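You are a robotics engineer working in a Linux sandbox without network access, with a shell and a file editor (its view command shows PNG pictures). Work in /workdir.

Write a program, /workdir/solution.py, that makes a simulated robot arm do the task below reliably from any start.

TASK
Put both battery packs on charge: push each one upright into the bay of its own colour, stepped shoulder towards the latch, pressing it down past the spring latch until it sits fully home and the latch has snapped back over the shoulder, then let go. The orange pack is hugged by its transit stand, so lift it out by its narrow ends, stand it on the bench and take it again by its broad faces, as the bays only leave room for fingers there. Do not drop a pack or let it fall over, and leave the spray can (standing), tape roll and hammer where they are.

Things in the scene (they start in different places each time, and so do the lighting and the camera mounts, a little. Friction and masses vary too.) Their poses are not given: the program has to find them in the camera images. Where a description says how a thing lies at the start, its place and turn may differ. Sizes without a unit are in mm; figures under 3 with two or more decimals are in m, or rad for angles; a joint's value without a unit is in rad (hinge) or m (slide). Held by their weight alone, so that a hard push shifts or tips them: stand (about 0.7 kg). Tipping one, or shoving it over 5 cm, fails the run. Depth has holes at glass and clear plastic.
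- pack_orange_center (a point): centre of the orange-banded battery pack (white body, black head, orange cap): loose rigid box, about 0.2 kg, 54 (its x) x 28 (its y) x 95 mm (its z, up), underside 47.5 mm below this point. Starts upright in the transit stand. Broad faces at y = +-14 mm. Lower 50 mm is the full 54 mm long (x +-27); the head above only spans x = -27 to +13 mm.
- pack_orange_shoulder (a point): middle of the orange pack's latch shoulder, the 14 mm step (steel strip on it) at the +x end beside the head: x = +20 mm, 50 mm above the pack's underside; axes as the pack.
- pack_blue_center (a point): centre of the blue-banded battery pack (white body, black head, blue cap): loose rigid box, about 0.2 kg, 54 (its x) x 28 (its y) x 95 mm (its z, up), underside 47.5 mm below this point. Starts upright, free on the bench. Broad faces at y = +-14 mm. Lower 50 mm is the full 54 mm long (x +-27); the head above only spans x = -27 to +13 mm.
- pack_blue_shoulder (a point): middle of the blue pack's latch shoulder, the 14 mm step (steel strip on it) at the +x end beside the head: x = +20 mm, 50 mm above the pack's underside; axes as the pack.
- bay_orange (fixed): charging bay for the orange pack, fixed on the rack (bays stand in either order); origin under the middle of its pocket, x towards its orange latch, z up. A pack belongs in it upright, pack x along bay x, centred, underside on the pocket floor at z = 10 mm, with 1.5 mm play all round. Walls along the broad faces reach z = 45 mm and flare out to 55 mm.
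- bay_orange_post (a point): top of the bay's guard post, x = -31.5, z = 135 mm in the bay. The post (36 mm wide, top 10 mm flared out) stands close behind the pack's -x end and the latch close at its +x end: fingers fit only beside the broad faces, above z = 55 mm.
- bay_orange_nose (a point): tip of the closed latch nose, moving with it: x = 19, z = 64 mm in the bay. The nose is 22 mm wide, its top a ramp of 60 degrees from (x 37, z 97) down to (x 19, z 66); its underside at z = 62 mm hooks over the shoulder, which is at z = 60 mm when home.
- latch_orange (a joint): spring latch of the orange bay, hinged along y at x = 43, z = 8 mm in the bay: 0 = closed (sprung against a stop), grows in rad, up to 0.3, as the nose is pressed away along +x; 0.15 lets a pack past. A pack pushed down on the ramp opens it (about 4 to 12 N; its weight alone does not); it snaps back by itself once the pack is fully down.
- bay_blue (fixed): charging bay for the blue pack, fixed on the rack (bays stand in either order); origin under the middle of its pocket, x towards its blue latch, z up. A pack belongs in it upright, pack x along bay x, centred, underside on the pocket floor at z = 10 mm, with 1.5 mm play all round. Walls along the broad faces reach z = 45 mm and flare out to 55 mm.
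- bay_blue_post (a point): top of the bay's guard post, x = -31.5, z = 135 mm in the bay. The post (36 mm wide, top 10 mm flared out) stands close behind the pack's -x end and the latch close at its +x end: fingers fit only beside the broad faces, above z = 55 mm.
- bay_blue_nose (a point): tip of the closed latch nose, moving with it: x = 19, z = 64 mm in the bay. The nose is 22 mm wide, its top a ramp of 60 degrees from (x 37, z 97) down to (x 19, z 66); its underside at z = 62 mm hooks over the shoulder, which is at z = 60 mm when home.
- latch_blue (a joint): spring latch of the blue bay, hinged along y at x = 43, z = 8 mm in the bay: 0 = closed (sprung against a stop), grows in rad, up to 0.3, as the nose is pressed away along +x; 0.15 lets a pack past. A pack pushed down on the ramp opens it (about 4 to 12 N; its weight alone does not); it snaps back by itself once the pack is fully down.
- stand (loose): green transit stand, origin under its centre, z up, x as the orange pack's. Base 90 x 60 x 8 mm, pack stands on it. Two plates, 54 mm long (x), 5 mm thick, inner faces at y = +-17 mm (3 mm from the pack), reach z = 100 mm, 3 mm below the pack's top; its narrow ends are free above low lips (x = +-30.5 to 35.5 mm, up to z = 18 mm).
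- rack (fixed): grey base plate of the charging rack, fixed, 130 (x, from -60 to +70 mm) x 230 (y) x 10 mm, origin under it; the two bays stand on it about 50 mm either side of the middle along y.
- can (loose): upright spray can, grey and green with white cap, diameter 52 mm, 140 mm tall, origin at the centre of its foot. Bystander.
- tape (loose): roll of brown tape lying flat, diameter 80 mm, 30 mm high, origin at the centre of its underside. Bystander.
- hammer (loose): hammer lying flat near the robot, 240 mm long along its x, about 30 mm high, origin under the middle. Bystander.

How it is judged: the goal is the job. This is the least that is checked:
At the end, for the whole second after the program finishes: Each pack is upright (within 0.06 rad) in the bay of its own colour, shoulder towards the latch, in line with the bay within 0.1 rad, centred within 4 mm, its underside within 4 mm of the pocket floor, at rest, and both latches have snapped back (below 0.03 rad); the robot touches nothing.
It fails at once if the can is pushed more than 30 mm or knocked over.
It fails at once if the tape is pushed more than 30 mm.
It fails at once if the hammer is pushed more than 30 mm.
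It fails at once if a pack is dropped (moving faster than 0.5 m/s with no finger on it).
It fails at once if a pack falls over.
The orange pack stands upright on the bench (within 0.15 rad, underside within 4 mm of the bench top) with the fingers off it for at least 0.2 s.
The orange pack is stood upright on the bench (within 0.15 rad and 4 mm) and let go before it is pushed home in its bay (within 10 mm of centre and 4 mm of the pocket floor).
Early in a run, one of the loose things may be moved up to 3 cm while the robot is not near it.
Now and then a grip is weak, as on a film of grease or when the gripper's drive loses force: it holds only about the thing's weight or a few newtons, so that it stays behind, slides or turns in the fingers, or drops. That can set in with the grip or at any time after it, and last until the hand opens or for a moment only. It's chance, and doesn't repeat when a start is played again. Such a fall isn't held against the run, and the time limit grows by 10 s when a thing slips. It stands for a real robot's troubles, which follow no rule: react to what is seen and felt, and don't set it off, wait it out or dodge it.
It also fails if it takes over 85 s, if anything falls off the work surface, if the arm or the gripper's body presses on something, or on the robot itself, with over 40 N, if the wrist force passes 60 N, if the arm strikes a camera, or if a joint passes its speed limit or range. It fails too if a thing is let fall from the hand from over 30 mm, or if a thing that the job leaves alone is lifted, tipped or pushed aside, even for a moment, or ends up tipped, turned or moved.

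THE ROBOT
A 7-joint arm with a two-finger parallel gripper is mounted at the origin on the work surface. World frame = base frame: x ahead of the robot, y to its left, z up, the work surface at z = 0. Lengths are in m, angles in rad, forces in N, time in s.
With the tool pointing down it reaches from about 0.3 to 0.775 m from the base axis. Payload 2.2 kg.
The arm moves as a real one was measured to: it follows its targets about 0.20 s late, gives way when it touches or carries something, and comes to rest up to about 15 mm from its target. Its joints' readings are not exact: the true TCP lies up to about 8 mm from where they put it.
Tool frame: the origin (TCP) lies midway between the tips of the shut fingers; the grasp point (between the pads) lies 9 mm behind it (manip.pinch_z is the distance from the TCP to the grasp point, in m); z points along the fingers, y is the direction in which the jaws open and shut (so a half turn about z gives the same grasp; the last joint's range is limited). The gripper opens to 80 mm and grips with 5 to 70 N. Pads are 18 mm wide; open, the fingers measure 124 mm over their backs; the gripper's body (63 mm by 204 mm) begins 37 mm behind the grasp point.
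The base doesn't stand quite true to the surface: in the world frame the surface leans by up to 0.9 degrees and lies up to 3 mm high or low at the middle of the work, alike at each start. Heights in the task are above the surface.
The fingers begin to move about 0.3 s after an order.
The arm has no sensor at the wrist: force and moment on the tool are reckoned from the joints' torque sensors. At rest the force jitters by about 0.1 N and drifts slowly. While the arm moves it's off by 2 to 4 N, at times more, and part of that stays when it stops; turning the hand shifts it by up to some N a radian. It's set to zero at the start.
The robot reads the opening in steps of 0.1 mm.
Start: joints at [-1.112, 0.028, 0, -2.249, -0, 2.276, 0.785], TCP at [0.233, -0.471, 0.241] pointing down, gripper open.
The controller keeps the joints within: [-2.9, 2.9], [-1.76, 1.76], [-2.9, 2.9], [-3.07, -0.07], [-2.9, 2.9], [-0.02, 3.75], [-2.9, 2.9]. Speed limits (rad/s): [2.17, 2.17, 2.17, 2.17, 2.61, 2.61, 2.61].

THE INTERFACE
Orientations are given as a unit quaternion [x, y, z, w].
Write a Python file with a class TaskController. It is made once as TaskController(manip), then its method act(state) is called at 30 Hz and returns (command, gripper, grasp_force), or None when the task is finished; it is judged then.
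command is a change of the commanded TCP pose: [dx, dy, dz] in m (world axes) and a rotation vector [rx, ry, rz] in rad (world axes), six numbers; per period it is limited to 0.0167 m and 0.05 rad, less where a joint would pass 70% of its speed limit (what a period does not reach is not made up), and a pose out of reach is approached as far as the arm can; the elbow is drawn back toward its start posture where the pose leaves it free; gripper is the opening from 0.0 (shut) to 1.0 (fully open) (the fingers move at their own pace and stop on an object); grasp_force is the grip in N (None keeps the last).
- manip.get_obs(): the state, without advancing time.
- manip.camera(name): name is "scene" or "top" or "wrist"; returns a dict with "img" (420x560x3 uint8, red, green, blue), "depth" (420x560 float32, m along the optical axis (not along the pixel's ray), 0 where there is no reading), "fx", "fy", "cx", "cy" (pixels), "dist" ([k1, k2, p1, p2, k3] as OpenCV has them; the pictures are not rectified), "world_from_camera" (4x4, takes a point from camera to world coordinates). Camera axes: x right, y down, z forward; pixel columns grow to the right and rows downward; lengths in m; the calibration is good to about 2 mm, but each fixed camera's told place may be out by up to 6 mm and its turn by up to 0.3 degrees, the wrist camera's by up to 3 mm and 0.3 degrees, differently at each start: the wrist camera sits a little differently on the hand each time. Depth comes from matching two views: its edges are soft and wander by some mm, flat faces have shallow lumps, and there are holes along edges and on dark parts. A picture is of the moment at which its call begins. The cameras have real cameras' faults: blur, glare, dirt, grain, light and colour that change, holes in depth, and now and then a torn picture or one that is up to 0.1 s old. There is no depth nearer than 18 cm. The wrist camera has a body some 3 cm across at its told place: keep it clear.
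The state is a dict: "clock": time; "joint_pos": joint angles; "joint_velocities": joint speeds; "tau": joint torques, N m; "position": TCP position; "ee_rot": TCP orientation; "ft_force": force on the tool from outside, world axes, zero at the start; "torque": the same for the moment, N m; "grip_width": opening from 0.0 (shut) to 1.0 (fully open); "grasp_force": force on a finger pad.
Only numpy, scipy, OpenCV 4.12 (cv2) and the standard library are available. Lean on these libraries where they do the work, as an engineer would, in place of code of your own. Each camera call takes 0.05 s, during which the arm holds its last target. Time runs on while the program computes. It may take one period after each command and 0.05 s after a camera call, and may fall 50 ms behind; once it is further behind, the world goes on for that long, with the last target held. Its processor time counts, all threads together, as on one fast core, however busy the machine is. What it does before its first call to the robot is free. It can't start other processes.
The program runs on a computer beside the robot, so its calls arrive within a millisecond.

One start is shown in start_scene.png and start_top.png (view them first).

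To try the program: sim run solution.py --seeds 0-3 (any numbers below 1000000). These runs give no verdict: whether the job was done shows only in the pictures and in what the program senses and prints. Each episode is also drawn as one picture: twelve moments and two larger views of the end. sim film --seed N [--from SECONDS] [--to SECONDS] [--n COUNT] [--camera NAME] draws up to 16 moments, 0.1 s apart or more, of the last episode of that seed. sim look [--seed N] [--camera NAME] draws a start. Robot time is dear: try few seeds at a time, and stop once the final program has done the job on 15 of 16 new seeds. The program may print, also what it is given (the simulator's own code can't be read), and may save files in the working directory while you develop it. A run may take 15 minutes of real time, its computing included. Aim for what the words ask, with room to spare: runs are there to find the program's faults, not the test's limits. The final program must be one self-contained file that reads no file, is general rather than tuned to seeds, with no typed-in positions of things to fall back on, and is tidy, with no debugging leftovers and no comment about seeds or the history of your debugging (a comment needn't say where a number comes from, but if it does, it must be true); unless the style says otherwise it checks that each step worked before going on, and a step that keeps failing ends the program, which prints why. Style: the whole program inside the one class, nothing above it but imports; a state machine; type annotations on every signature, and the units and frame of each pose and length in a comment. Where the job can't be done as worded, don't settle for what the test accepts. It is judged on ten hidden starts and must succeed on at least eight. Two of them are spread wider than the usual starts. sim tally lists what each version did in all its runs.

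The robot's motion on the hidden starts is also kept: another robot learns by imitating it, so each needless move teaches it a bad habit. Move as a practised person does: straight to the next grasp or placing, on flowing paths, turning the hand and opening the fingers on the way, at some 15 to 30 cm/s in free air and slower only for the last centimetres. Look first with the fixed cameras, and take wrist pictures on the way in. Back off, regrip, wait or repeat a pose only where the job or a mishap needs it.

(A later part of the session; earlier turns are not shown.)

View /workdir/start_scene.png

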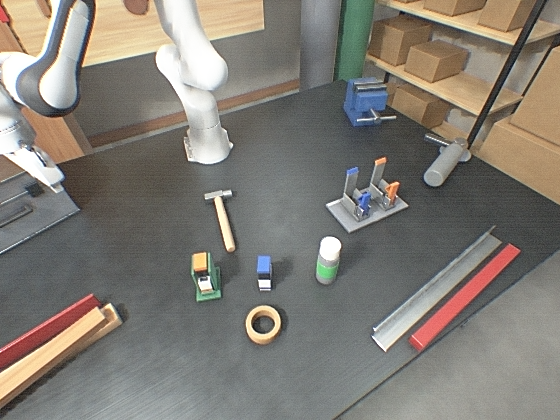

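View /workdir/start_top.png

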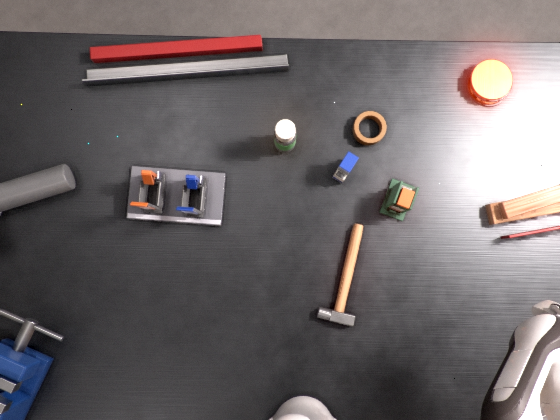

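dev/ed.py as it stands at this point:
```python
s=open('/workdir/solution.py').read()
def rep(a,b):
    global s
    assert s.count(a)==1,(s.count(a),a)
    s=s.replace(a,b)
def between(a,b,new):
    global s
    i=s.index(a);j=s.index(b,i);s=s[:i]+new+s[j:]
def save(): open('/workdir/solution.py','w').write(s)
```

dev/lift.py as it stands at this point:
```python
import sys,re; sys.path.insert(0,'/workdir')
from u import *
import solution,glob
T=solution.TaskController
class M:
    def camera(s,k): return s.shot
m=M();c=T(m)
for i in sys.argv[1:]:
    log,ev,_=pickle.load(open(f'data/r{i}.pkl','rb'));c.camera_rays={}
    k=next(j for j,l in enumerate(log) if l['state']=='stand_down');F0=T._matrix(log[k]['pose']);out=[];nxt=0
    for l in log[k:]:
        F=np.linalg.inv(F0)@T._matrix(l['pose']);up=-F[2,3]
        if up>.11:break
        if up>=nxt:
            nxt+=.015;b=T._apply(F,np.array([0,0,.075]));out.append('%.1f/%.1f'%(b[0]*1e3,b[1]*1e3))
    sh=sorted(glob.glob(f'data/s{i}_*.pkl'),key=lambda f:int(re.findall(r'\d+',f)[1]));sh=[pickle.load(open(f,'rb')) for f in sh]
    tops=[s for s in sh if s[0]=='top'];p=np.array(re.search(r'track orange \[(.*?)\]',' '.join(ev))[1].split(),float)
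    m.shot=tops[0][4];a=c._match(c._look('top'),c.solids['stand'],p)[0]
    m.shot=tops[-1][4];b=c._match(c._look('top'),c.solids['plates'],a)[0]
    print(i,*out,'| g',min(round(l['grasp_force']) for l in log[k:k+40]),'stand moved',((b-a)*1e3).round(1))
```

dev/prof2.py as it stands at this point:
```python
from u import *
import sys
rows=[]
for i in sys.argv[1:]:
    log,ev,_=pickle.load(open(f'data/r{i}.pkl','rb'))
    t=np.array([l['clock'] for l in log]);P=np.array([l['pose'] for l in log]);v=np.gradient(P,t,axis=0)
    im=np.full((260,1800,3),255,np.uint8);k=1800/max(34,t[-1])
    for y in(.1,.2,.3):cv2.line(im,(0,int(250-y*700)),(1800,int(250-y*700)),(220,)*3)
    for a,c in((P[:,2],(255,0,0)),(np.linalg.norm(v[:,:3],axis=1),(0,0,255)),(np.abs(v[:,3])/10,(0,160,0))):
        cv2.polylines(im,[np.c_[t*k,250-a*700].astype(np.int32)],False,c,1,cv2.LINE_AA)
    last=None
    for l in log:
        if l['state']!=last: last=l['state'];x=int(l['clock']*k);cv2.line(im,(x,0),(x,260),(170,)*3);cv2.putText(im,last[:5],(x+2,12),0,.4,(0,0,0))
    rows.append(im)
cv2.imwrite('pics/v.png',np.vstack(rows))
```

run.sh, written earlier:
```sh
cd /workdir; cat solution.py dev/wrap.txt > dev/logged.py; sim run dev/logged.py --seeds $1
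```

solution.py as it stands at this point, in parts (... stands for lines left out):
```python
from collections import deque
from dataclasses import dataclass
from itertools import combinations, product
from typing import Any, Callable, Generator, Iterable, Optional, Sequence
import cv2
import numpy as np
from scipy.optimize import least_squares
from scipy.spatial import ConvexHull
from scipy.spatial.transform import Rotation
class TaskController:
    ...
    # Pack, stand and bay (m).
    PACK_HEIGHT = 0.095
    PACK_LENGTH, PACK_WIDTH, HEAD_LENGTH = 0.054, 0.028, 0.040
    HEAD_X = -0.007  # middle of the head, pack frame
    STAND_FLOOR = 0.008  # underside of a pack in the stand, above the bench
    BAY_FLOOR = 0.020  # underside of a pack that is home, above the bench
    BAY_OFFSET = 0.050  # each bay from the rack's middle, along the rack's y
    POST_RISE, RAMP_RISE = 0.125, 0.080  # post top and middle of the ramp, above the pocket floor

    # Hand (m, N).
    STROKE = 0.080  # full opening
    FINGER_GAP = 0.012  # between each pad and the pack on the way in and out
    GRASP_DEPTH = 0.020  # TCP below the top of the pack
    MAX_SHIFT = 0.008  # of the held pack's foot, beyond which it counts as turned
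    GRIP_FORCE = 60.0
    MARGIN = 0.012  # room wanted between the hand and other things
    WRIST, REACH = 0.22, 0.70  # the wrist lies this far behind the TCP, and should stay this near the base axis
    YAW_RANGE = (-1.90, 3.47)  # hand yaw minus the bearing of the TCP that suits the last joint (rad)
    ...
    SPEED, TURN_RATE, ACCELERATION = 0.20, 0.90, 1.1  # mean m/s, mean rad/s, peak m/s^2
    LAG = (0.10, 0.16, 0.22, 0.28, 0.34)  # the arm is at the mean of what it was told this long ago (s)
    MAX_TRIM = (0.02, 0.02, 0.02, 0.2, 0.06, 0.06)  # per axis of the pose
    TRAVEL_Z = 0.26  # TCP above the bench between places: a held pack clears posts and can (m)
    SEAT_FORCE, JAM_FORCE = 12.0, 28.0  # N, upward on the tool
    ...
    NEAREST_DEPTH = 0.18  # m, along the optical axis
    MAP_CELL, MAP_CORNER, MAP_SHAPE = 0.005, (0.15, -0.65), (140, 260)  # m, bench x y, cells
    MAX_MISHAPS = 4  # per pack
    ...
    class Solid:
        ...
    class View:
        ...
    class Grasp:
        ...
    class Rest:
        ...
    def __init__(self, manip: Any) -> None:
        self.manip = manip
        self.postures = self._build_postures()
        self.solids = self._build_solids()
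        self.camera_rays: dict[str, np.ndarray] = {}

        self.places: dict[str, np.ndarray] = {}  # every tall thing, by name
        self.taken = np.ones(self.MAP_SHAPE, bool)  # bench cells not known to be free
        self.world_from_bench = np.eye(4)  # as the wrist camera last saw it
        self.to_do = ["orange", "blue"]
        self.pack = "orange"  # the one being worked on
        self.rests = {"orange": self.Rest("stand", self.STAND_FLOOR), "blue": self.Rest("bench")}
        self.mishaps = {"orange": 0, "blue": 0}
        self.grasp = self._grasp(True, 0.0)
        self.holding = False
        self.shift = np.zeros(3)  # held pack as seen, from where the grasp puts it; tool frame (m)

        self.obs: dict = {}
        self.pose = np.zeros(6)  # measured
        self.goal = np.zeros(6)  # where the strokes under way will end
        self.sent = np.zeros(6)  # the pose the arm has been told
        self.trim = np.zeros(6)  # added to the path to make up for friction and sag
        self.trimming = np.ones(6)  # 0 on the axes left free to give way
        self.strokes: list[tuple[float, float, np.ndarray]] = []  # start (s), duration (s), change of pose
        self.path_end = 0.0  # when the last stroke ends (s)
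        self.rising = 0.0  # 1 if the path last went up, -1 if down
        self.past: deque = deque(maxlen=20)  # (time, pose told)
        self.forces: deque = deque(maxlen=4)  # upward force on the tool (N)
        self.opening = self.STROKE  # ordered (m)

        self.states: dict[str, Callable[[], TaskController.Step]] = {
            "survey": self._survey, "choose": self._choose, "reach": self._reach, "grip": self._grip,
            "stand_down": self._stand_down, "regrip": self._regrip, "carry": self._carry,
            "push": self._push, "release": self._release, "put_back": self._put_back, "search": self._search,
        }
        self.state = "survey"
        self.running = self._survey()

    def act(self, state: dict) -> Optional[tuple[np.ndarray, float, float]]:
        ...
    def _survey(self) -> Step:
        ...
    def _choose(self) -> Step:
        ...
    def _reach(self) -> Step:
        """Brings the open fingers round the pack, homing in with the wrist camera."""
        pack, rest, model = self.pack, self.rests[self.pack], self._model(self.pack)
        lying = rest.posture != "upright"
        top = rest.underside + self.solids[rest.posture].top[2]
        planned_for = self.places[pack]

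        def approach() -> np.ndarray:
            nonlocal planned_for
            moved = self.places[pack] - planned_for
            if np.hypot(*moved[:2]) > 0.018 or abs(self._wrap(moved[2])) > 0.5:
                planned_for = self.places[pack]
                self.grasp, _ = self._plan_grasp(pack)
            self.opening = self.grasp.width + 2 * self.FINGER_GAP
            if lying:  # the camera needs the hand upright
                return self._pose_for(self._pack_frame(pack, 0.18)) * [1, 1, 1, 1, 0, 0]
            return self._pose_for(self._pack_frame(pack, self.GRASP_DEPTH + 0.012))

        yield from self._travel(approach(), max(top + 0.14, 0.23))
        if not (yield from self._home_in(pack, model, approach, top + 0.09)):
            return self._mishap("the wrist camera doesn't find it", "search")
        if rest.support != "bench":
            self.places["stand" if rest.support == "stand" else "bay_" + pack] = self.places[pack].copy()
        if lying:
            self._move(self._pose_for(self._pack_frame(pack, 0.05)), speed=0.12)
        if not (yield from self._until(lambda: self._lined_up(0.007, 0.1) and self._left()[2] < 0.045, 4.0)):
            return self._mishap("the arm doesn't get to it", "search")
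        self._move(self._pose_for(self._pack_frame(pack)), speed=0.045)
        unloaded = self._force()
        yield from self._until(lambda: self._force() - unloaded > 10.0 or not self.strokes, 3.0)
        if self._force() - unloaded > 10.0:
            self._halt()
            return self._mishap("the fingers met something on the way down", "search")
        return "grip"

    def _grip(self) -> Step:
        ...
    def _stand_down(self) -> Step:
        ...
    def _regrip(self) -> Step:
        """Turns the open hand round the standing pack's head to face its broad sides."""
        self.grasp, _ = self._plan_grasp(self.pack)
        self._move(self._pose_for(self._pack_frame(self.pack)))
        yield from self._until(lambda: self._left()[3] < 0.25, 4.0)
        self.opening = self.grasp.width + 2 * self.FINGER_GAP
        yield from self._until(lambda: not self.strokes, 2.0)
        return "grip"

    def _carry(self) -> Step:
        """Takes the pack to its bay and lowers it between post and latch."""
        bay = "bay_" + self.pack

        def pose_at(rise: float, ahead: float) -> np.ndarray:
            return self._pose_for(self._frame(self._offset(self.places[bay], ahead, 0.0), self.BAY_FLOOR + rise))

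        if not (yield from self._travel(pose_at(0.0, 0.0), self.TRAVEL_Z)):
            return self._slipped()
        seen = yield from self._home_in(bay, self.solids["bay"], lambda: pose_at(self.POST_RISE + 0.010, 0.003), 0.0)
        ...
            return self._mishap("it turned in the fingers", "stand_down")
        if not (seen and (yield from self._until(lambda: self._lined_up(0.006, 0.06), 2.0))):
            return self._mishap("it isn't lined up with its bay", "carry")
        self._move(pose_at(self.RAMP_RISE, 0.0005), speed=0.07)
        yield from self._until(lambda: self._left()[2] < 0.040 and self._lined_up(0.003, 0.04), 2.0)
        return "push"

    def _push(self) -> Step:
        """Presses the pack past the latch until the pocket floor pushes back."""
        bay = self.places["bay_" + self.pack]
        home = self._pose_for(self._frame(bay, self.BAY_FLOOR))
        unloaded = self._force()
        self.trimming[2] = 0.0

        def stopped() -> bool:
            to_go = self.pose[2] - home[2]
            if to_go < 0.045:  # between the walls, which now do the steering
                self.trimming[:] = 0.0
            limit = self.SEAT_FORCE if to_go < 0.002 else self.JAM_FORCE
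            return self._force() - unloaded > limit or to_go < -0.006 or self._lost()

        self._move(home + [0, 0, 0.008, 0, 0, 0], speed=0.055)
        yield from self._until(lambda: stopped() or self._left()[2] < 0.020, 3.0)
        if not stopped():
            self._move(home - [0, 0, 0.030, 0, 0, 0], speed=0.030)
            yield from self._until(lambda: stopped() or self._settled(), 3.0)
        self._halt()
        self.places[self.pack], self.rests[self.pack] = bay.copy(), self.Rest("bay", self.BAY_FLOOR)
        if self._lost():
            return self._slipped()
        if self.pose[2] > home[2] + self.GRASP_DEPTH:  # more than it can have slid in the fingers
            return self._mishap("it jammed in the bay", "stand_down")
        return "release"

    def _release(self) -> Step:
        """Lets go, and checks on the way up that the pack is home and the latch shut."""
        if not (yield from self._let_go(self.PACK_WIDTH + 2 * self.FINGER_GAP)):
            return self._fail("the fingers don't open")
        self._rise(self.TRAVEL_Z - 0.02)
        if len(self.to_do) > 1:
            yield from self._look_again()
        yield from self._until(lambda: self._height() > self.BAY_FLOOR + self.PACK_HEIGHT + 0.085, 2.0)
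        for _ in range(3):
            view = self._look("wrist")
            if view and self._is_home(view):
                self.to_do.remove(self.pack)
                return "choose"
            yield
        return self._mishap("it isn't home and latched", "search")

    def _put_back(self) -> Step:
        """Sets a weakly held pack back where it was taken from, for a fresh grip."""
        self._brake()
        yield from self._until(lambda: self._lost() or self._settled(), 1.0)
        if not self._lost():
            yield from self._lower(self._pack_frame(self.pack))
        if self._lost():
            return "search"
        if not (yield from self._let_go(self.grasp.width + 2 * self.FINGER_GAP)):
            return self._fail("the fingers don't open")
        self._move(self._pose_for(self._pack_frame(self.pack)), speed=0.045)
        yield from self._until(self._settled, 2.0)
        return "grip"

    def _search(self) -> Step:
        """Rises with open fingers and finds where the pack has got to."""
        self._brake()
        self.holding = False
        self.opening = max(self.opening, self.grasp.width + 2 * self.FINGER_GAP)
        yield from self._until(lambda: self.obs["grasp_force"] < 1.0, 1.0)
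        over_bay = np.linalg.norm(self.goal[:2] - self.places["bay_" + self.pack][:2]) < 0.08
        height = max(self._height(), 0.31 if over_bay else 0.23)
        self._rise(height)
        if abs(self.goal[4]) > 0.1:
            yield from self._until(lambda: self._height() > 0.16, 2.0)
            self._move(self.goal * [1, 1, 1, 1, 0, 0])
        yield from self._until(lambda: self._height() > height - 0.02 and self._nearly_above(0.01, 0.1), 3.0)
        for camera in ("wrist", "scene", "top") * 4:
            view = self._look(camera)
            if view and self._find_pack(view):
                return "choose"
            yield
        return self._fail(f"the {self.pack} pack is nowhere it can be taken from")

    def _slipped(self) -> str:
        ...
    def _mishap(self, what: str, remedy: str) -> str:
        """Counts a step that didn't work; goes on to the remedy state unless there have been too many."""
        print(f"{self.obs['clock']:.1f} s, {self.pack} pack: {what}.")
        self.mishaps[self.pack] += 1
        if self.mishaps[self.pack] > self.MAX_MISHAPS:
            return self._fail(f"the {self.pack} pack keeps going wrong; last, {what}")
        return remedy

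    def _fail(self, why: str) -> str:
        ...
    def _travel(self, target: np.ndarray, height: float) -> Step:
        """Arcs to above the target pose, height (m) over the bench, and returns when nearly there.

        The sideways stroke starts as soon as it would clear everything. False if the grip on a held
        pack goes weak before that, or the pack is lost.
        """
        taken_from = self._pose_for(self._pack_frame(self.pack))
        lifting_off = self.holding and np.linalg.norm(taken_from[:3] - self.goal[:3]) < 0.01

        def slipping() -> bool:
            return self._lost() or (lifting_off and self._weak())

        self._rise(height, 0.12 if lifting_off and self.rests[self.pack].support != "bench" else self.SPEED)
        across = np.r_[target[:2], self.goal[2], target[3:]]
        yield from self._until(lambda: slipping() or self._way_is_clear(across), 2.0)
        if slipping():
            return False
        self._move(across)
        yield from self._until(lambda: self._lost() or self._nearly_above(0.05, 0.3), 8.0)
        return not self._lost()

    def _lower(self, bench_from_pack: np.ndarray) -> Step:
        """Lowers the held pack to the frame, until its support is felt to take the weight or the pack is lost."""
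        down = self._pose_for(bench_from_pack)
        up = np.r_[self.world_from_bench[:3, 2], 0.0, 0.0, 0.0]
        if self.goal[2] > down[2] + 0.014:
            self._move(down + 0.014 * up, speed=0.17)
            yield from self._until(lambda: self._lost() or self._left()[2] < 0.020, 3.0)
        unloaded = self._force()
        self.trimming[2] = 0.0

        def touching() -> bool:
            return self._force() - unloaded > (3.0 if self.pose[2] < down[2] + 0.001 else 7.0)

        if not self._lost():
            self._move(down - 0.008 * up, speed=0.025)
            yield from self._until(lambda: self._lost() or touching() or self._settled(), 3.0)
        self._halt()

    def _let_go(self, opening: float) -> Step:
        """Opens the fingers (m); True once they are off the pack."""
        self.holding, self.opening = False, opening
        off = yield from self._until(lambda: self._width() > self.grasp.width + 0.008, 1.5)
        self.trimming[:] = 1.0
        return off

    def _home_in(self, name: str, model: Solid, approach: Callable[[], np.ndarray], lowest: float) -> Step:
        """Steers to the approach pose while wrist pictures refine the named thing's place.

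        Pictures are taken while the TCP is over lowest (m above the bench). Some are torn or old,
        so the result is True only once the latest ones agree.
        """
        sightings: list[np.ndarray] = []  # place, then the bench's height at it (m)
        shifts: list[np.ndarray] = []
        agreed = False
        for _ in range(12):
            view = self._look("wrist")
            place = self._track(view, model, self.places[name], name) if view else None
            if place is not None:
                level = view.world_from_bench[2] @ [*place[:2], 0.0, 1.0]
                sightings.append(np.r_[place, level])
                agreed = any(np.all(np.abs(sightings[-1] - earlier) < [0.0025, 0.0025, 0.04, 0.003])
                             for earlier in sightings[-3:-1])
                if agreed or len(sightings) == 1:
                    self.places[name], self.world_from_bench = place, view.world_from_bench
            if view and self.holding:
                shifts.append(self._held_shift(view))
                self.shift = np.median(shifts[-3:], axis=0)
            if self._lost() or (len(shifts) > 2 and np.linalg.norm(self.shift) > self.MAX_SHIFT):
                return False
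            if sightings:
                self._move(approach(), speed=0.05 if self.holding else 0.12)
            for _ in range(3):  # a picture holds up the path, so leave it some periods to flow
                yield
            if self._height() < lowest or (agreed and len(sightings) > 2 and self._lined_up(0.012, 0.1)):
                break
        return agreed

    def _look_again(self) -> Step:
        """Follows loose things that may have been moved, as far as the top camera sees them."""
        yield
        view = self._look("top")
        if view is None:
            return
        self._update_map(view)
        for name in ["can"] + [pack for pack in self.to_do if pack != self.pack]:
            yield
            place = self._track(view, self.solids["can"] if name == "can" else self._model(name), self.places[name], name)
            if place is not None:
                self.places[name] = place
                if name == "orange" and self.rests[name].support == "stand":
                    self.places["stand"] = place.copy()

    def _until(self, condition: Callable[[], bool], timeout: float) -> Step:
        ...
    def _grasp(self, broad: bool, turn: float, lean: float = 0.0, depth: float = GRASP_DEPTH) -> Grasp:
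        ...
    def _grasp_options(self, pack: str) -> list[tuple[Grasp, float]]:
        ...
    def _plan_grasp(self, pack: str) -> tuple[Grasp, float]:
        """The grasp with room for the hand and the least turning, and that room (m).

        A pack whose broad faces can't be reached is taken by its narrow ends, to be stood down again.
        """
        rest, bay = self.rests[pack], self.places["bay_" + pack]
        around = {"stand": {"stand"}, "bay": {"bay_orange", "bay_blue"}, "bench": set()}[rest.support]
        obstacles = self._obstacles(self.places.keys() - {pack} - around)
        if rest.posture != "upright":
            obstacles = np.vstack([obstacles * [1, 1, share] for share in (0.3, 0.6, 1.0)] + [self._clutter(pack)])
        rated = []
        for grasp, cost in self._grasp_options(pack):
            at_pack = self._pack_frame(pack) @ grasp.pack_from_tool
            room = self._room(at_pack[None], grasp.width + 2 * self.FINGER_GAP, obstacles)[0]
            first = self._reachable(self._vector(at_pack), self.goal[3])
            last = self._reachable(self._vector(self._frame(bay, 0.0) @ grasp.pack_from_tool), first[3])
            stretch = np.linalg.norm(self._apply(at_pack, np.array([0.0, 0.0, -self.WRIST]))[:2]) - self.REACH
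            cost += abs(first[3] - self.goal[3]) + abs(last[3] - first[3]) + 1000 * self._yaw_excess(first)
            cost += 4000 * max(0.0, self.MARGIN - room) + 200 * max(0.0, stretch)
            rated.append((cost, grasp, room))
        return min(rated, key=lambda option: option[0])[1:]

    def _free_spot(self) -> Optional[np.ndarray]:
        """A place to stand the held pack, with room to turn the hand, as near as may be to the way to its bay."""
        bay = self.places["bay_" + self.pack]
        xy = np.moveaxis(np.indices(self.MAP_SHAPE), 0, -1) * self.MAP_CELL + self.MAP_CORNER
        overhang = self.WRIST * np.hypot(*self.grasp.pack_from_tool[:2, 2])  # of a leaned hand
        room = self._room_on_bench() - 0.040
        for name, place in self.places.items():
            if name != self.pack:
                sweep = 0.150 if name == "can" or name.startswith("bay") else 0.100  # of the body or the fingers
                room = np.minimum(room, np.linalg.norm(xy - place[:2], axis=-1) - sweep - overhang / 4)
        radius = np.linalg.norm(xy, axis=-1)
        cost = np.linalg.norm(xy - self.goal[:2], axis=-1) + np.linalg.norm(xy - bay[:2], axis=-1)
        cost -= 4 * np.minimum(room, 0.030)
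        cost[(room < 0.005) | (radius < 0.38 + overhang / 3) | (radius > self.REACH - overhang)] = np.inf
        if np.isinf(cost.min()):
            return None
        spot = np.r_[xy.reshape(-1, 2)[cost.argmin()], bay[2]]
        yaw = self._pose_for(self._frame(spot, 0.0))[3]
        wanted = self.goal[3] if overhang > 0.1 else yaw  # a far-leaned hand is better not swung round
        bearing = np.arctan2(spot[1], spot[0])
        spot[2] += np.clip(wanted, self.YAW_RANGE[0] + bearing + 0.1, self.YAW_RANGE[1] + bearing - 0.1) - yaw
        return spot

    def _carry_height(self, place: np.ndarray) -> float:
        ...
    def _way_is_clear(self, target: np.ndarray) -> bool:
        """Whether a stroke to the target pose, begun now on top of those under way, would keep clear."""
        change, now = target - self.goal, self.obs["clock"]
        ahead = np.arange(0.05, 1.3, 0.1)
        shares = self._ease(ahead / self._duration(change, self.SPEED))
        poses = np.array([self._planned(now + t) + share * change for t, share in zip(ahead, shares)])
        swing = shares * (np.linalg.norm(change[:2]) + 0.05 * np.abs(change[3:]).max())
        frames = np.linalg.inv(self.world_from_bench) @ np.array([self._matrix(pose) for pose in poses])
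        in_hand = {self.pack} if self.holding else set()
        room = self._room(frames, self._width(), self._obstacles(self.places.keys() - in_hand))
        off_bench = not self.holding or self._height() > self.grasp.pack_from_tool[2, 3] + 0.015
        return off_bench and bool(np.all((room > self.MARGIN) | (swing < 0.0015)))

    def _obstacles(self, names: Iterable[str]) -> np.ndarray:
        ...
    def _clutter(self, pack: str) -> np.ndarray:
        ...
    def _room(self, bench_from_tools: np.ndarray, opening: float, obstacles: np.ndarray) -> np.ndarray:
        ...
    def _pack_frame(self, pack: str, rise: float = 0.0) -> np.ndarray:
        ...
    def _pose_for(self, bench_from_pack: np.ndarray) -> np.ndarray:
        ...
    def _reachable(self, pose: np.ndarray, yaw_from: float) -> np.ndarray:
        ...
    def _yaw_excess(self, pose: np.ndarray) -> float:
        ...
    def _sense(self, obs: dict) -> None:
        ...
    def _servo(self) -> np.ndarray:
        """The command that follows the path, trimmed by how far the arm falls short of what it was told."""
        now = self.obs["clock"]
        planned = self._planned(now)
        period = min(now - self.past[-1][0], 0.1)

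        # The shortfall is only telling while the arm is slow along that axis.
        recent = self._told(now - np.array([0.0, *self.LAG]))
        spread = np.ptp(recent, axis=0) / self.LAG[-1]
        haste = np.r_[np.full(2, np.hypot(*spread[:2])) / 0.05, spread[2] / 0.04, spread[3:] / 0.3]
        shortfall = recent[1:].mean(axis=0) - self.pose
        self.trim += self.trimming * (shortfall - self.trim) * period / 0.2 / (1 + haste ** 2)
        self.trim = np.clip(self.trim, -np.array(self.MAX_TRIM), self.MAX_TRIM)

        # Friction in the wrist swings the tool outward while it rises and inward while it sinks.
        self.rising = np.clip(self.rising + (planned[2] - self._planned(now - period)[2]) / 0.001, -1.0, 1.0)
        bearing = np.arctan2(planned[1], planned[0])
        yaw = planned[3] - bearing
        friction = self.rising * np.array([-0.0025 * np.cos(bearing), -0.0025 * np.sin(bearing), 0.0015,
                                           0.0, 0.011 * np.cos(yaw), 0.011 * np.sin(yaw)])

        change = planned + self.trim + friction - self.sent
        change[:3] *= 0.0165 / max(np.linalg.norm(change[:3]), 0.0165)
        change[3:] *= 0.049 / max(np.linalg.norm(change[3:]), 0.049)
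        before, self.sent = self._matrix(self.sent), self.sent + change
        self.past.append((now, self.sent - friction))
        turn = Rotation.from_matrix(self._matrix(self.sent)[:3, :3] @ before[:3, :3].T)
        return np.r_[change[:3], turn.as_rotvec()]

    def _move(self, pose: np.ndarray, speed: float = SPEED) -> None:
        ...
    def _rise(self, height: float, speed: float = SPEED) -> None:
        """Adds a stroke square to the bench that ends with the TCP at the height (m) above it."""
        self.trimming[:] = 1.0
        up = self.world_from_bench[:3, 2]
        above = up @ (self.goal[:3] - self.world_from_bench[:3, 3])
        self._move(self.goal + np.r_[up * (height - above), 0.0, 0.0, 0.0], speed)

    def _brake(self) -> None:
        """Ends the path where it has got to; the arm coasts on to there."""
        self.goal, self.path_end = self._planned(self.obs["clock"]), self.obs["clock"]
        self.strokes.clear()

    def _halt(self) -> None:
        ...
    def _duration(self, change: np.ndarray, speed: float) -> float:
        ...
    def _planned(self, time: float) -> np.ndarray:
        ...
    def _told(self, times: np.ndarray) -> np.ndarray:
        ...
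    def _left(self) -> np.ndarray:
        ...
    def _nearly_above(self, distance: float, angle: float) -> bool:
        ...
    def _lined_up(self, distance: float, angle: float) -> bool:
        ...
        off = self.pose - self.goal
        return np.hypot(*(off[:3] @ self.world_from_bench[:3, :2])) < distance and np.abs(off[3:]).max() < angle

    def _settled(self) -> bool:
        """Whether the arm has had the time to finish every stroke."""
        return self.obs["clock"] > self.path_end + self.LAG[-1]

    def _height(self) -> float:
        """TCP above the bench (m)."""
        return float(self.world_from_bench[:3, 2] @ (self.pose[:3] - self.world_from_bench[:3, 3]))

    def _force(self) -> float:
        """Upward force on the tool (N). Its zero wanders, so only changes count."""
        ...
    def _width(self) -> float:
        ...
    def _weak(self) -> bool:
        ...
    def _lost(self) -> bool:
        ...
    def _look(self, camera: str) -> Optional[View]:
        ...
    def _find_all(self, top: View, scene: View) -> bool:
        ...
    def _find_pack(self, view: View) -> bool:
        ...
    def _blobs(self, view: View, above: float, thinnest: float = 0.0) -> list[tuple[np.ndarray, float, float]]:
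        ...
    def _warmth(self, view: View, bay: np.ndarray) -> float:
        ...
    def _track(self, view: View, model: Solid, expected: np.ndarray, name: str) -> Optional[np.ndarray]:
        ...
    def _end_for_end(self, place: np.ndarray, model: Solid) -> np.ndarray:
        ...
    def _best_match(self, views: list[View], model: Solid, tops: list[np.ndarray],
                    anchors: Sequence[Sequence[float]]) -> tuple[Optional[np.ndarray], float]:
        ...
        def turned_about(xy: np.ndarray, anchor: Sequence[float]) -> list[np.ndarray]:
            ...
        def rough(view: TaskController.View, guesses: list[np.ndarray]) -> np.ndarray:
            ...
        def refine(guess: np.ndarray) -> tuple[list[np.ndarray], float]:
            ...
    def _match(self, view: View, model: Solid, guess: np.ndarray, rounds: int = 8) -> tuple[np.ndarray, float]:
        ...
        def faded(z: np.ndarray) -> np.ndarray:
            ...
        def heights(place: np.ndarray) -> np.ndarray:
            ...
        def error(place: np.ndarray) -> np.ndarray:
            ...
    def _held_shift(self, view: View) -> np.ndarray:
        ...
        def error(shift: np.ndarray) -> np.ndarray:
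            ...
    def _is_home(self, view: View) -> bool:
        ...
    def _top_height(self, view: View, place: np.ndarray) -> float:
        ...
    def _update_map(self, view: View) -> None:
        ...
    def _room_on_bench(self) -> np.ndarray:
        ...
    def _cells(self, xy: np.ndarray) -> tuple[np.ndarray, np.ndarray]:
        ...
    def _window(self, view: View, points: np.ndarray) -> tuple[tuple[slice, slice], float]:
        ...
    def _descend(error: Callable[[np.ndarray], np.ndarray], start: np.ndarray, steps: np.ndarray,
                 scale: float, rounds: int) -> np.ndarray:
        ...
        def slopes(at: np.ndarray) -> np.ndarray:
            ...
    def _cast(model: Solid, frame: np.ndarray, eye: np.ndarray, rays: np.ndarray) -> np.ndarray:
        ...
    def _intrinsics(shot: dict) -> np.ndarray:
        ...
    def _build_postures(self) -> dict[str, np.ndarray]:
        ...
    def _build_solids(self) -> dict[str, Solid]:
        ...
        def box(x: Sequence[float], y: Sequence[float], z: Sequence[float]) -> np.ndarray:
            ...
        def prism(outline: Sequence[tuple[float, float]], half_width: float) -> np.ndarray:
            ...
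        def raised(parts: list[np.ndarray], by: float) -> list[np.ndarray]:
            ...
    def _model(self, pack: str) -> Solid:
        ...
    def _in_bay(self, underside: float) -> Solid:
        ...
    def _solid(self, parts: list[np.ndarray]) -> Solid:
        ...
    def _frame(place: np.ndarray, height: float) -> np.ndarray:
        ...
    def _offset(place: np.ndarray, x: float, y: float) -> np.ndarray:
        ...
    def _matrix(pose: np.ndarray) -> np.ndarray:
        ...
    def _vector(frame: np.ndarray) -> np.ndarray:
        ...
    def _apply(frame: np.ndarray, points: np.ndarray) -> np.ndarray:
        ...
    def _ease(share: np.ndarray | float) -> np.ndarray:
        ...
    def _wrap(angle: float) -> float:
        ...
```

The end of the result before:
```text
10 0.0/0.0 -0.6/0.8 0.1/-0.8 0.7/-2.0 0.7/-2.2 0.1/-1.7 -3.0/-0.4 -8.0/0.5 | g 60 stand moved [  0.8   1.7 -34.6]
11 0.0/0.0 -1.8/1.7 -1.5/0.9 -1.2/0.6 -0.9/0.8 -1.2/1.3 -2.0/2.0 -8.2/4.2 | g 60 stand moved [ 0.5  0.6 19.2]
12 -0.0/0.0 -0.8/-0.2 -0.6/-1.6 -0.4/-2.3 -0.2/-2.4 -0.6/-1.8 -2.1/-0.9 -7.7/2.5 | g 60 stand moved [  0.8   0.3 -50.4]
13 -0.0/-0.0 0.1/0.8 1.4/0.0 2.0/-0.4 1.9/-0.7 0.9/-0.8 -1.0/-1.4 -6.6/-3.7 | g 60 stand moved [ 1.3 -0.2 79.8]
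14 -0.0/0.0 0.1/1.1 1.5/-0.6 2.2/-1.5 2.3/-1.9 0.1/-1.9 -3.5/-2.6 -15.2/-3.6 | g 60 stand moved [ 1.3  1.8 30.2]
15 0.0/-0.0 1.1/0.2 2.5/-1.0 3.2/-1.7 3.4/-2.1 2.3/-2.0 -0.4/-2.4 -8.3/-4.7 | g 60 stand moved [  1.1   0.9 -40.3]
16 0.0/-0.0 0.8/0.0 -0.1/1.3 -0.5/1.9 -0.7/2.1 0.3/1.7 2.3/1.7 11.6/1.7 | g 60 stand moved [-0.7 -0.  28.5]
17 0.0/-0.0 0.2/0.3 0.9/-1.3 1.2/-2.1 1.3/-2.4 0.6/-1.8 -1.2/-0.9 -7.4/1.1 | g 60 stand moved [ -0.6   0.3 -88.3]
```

```bash
cd /workdir; cat > dev/e4.py <<'E'
from ed import *
between('''        def approach() -> np.ndarray:
            nonlocal''','''        return "grip"

    def _grip(''','''        def target() -> np.ndarray:
            nonlocal planned_for
            moved = self.places[pack] - planned_for
            if np.hypot(*moved[:2]) > 0.018 or abs(self._wrap(moved[2])) > 0.5:
                planned_for = self.places[pack]
                self.grasp, _ = self._plan_grasp(pack)
            self.opening = self.grasp.width + 2 * self.FINGER_GAP
            if lying:  # the camera needs the hand upright
                return self._pose_for(self._pack_frame(pack, 0.18)) * [1, 1, 1, 1, 0, 0]
            return self._pose_for(self._pack_frame(pack))

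        yield from self._travel(target(), max(top + 0.14, 0.23))
        if not (yield from self._home_in(pack, model, target, 0.10, top + 0.09)):
            return self._mishap("the wrist camera doesn't find it", "search")
        if rest.support != "bench":
            self.places["stand" if rest.support == "stand" else "bay_" + pack] = self.places[pack].copy()
        if lying:
            self._move(self._pose_for(self._pack_frame(pack, 0.07)), speed=0.10)
            yield from self._until(lambda: self._nearly_above(0.01, 0.1), 3.0)
            self._move(self._pose_for(self._pack_frame(pack)), speed=0.05)
        if not (yield from self._sink_to(top, 0.006, 0.05)):
            return self._mishap("the arm doesn't line up with it", "search")
        unloaded = self._force()
        yield from self._until(lambda: self._force() - unloaded > 10.0 or not self.strokes, 3.0)
        if self._force() - unloaded > 10.0:
            self._halt()
            return self._mishap("the fingers met something on the way down", "search")
''')
between('''        def pose_at(rise: float, ahead''','''    def _push(''','''        def target() -> np.ndarray:  # just short of home, and a little towards the latch, away from the post
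            return self._pose_for(self._frame(self._offset(self.places[bay], 0.001, 0.0), self.BAY_FLOOR + 0.008))

        if not (yield from self._travel(target(), self.TRAVEL_Z)):
            return self._slipped()
        seen = yield from self._home_in(bay, self.solids["bay"], target, 0.058, self.TRAVEL_Z - 0.025)
        if self._lost():
            return self._slipped()
        if np.linalg.norm(self.shift) > self.MAX_SHIFT:
            return self._mishap("it turned in the fingers", "stand_down")
        foot = self.BAY_FLOOR + self.grasp.pack_from_tool[2, 3]
        if not (seen and (yield from self._sink_to(foot + self.POST_RISE, 0.006, 0.058))
                and (yield from self._sink_to(foot + self.RAMP_RISE, 0.004, 0.05))):
            return self._mishap("it isn't lined up with its bay", "carry")
        return "push"

''')
rep('''        self._move(home + [0, 0, 0.008, 0, 0, 0], speed=0.055)
''','''        self._move(home + [0, 0, 0.008, 0, 0, 0], speed=0.05)
''')
rep("POST_RISE, RAMP_RISE = 0.125, 0.080  # post top and middle of the ramp, above the pocket floor","POST_RISE, RAMP_RISE = 0.125, 0.070  # where a pack's foot meets post and ramp, above the pocket floor")
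rep('''        if len(self.to_do) > 1:
            yield from self._look_again()
''','''        for following in set(self.to_do) - {self.pack}:  # start towards it, so that the path needn't stop
            yield from self._look_again()
            self.grasp, _ = self._plan_grasp(following)
            across = self._pose_for(self._pack_frame(following)) * [1, 1, 0, 1, 1, 1] + [0, 0, self.goal[2], 0, 0, 0]
            if (yield from self._until(lambda: self._height() > 0.125 and self._way_is_clear(across), 1.5)):
                self._move(across)
''')
rep('''        self.mishaps[self.pack] += 1
''','''        self._brake()
        self.mishaps[self.pack] += 1
''')
rep('''        self._brake()
        yield from self._until(lambda: self._lost() or self._settled(), 1.0)''','''        yield from self._until(lambda: self._lost() or self._settled(), 1.0)''')
rep('''        self._brake()
        self.holding = False
''','''        self.holding = False
''')
rep('''        """Counts a step that didn't work; goes on to the remedy state unless there have been too many."""''','''        """Stops the path after a step that didn't work, and goes on to the remedy state unless that keeps happening."""''')
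rep('''approach: Callable[[], np.ndarray], lowest: float) -> Step:
        """Steers to the approach pose while wrist pictures refine the named thing's place.
''','''target: Callable[[], np.ndarray], speed: float, lowest: float) -> Step:
        """Sets off down to the target pose at a mean speed (m/s) while wrist pictures refine the named thing's place.
''')
rep("self._move(approach(), speed=0.05 if self.holding else 0.12)","self._move(target(), speed)")
rep("(agreed and len(sightings) > 2 and self._lined_up(0.012, 0.1))","(agreed and len(sightings) > 2 and self._lined_up(0.008, 0.1))")
rep('''    def _look_again(''','''    def _sink_to(self, height: float, tolerance: float, speed: float) -> Step:
        """Lets the descent under way run until the TCP is about to reach the height (m above the bench).

        If the hand is then off its line by more than the tolerance (m), holds the descent until it
        isn't, and goes on at the mean speed (m/s). False if it never lines up.
        """
        goal = self.goal.copy()
        level = self.pose[2] - self._height() + height
        yield from self._until(lambda: self._planned(self.obs["clock"])[2] < level + 0.008 or not self.strokes, 4.0)
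        if self._lined_up(tolerance, 15 * tolerance):
            return True
        self.goal[2] = self._planned(self.obs["clock"])[2]
        for _, _, change in self.strokes:
            change[2] = 0.0
        if not (yield from self._until(lambda: self._lined_up(tolerance, 15 * tolerance), 3.0)):
            return False
        self._move(goal, speed)
        return True

    def _look_again(''')
between('''        # Friction in the wrist''','''        change = planned + self.trim''','''        # Friction in the joints swings the tool outward while it rises and inward while it sinks.
        climb = planned[2] - self._planned(now - 0.03)[2]
        self.rising = np.clip(self.rising + climb / 0.002, -1.0, 1.0)
        inward, tilt = 0.0017 * self.rising + 0.012 * climb / 0.03, 0.011 * self.rising
        bearing = np.arctan2(planned[1], planned[0])
        friction = np.array([-inward * np.cos(bearing), -inward * np.sin(bearing), 0.0015 * self.rising, 0.0,
                             tilt * np.cos(planned[3] - bearing), tilt * np.sin(planned[3] - bearing)])

''')
rep("self._rise(height, 0.12 if","self._rise(height, 0.10 if")
rep("self._planned(now + t) + share","self._planned(now + t - 0.05) + share")
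rep("(swing < 0.0015)","(swing < 0.001)")
rep("self._way_is_clear(across), 2.0)","self._way_is_clear(across), 2.5)")
rep('''        self._move(self._pose_for(self._pack_frame(self.pack)), speed=0.045)
        yield from self._until(self._settled, 2.0)''','''        self._move(self._pose_for(self._pack_frame(self.pack)), speed=0.045)
        yield from self._until(lambda: not self.strokes, 2.0)''')
save()
E
python3 dev/e4.py; rm data/s[0-9]*_*; bash dev/run.sh 16-19 | grep -v drawn; python3 dev/lift.py 18 19 20 21; python3 dev/prof2.py 18 19 20 21; sim tally | tail -2
```

View /workdir/pics/v.png

```text
seed 16: ran (32.05 s, 0.28 s of it while the program computed)
  peaks (forces smoothed over 0.04 s; joint_speed as a share of its limit): {'wrist_N': 15.22, 'joint_speed': 0.58}
  printed:
    11.1 s, orange pack: the grip went weak.
    Both packs are home and latched.
    log 21
seed 17: ran (29.43 s, 0.2 s of it while the program computed)
  peaks (forces smoothed over 0.04 s; joint_speed as a share of its limit): {'wrist_N': 14.15, 'joint_speed': 0.67}
  printed:
    Both packs are home and latched.
    log 20
seed 18: ran (29.31 s, 0.26 s of it while the program computed)
  peaks (forces smoothed over 0.04 s; joint_speed as a share of its limit): {'wrist_N': 17.75, 'joint_speed': 0.46}
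  printed:
    Both packs are home and latched.
    log 18
seed 19: ran (28.13 s, 0.28 s of it while the program computed)
  peaks (forces smoothed over 0.04 s; joint_speed as a share of its limit): {'wrist_N': 19.28, 'joint_speed': 0.68}
  printed:
    Both packs are home and latched.
    log 19
4 run
18 -0.0/0.0 1.6/0.5 0.9/1.1 0.7/1.2 0.4/1.0 0.1/0.1 0.4/-0.9 4.6/-0.2 | g 60 stand moved [  0.1   0.6 -17.3]
19 -0.0/-0.0 0.1/0.7 0.5/-0.1 0.5/-0.5 0.2/-0.3 -0.1/0.1 -0.4/1.1 -4.0/2.4 | g 60 stand moved [-0.7  0.1  4.4]
20 -0.0/-0.0 1.3/0.1 1.9/-0.6 2.0/-0.9 1.7/-0.9 0.9/-0.5 0.1/0.1 -2.4/0.2 | g 60 stand moved [  0.8  -1.2 -35.2]
21 -0.0/0.0 -1.1/0.1 -0.6/-0.5 -0.5/-0.7 -0.7/-0.4 -1.0/0.1 -1.0/1.2 -4.3/1.6 | g 60 stand moved [ 1.5 -2.1 18.3]
version 10, dev/logged.py: 4 runs, on seeds 16-19; peak wrist force 19 N, highest fall 0 mm, largest shift of a thing to be left alone 0 mm
The program as it stands hasn't run.
```

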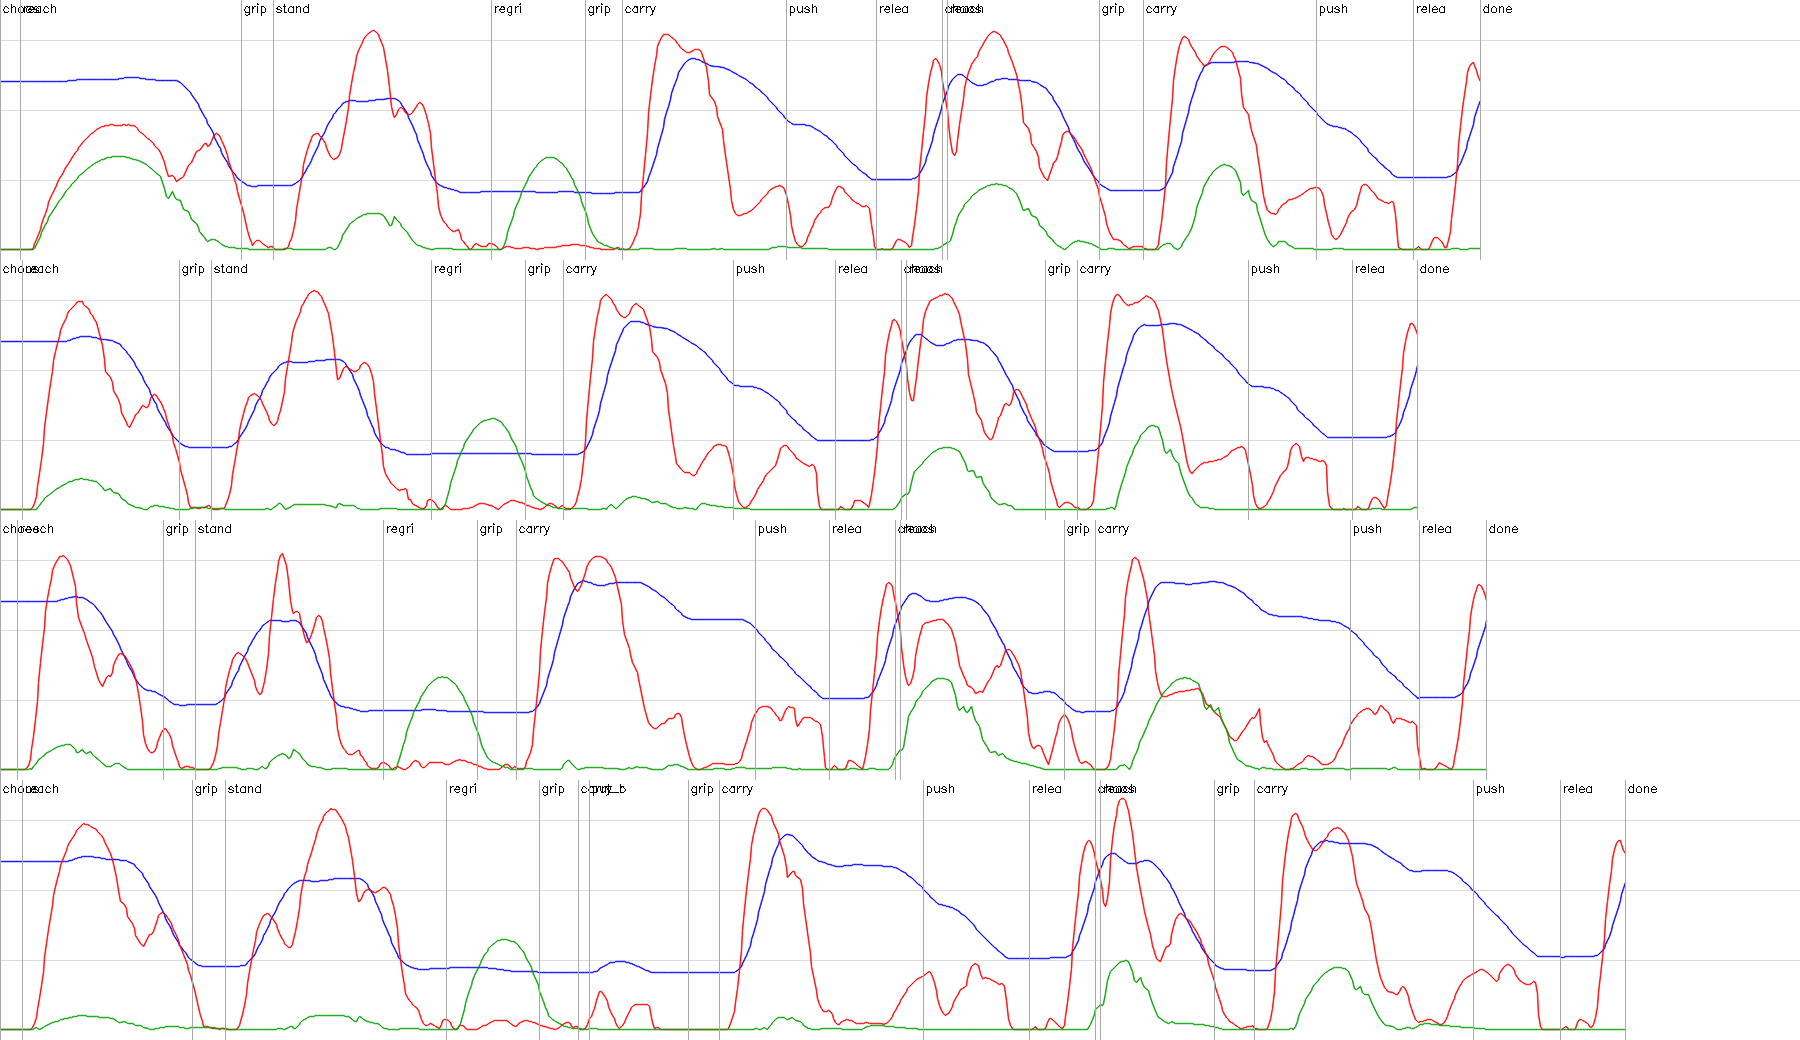

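```bash
cd /workdir; cat > dev/e5.py <<'E'
from ed import *
rep('''                self._move(target(), speed)
''','''                end = target()
                self._move(end + self._up() * (self.goal[2] - end[2]))  # onto the line first, and briskly
                self._move(end, speed)
''')
rep("        up = np.r_[self.world_from_bench[:3, 2], 0.0, 0.0, 0.0]\n","")
rep("down + 0.014 * up","down + 0.014 * self._up()")
rep("down - 0.008 * up","down - 0.008 * self._up()")
between('''        up = self.world_from_bench[:3, 2]
        above''','''    def _brake''','''        self._move(self.goal + self._up() * (height - self._height() - self.goal[2] + self.pose[2]
                                             - self._up()[:2] @ (self.goal - self.pose)[:2]), speed)

''')
rep('''self._up() * (height - self._height() - self.goal[2] + self.pose[2]
                                             - self._up()[:2] @ (self.goal - self.pose)[:2]), speed)''','''self._up() * (height - self._height() - self._up() @ (self.goal - self.pose)), speed)''')
rep('''    def _height(self)''','''    def _up(self) -> np.ndarray:
        """The change of pose that moves the TCP 1 m square away from the bench."""
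        return np.r_[self.world_from_bench[:3, 2], 0.0, 0.0, 0.0]

    def _height(self)''')
rep("self._move(home + [0, 0, 0.008, 0, 0, 0], speed=0.05)","self._move(home + 0.008 * self._up(), speed=0.05)")
rep("self._move(home - [0, 0, 0.030, 0, 0, 0], speed=0.030)","self._move(home - 0.030 * self._up(), speed=0.030)")
rep('''            last = self._reachable(self._vector(self._frame(bay, 0.0) @ grasp.pack_from_tool), first[3])
''','''            if grasp.fits_bay:
                last = self._reachable(self._vector(self._frame(bay, 0.0) @ grasp.pack_from_tool), first[3])
                cost += abs(last[3] - first[3])
''')
rep("cost += abs(first[3] - self.goal[3]) + abs(last[3] - first[3]) + 1000","cost += abs(first[3] - self.goal[3]) + 1000")
rep('''        yaw = self._pose_for(self._frame(spot, 0.0))[3]
''','''        yaw = self.goal[3] + self._wrap(self._pose_for(self._frame(spot, 0.0))[3] - self.goal[3])
''')
save()
E
python3 dev/e5.py; cat > dev/drop.txt <<'E'

Logged=TaskController
class TaskController(Logged):
    fired=None; t0=None
    def act(s,st):
        r=super().act(st)
        if r is None: return r
        if s.t0 is None and s.state==STATE and s.pack==PACK: s.t0=st['clock']
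        if s.fired is None and s.t0 is not None and st['clock']>s.t0+DELAY: s.fired=st['clock']; print('test release at',s.fired)
        if s.fired is not None and st['clock']<s.fired+.25: return r[0],(s.grasp.width+.008)/.08,r[2]
        return r
    def _find_pack(s,v):
        r=super()._find_pack(v); s.note('#%d find'%(len(s.shots)-1),v.camera,str(r),str(s.rests[s.pack]),s.places[s.pack]); return r
E
cat > dev/drop.sh <<'E'
cd /workdir; (cat solution.py; echo "STATE,PACK,DELAY='$2','$3',$4"; cat dev/wrap.txt dev/drop.txt) > dev/dropped.py; sim run dev/dropped.py --seeds $1
E
rm data/s[0-9]*_*; bash dev/drop.sh 20-23 carry blue 0.9
```

```text
seed 20: ran (23.48 s, 0.32 s of it while the program computed)
  peaks (forces smoothed over 0.04 s; joint_speed as a share of its limit): {'wrist_N': 14.28, 'joint_speed': 0.49}
  printed:
    test release at 21.3083
    22.1 s, blue pack: it slipped out of the fingers.
    Stopped: there is no room for the hand at the blue pack.
    log 22
seed 21: ran (31.65 s, 0.33 s of it while the program computed)
  peaks (forces smoothed over 0.04 s; joint_speed as a share of its limit): {'wrist_N': 15.2, 'joint_speed': 0.58}
  printed:
    test release at 28.8083
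    29.5 s, blue pack: it turned in the fingers.
    29.6 s, blue pack: it slipped out of the fingers.
    Stopped: there is no room for the hand at the blue pack.
    log 23
seed 22: ran (30.6 s, 0.25 s of it while the program computed)
  peaks (forces smoothed over 0.04 s; joint_speed as a share of its limit): {'wrist_N': 18.19, 'joint_speed': 0.5}
  printed:
    19.3 s, blue pack: the grip went weak.
    test release at 20.0
    Both packs are home and latched.
    log 24
seed 23: stopped at 27.44 s: the arm or the gripper's body pressed on something with over 40 N (arm wrist1 on bay_blue_c8) (27.44 s, 0.23 s of it while the program computed)
  peaks (forces smoothed over 0.04 s; joint_speed as a share of its limit): {'wrist_N': 11.39, 'joint_speed': 0.56}
  printed:
    3.5 s, orange pack: the grip went weak.
    test release at 22.125
    22.9 s, blue pack: it turned in the fingers.
    22.9 s, blue pack: it slipped out of the fingers.
seed 20 drawn, picture: /workdir/pics/film_43_20.png
seed 21 drawn, picture: /workdir/pics/film_43_21.png
seed 22 drawn, picture: /workdir/pics/film_43_22.png
seed 23 drawn, picture: /workdir/pics/film_43_23.png
4 run
```

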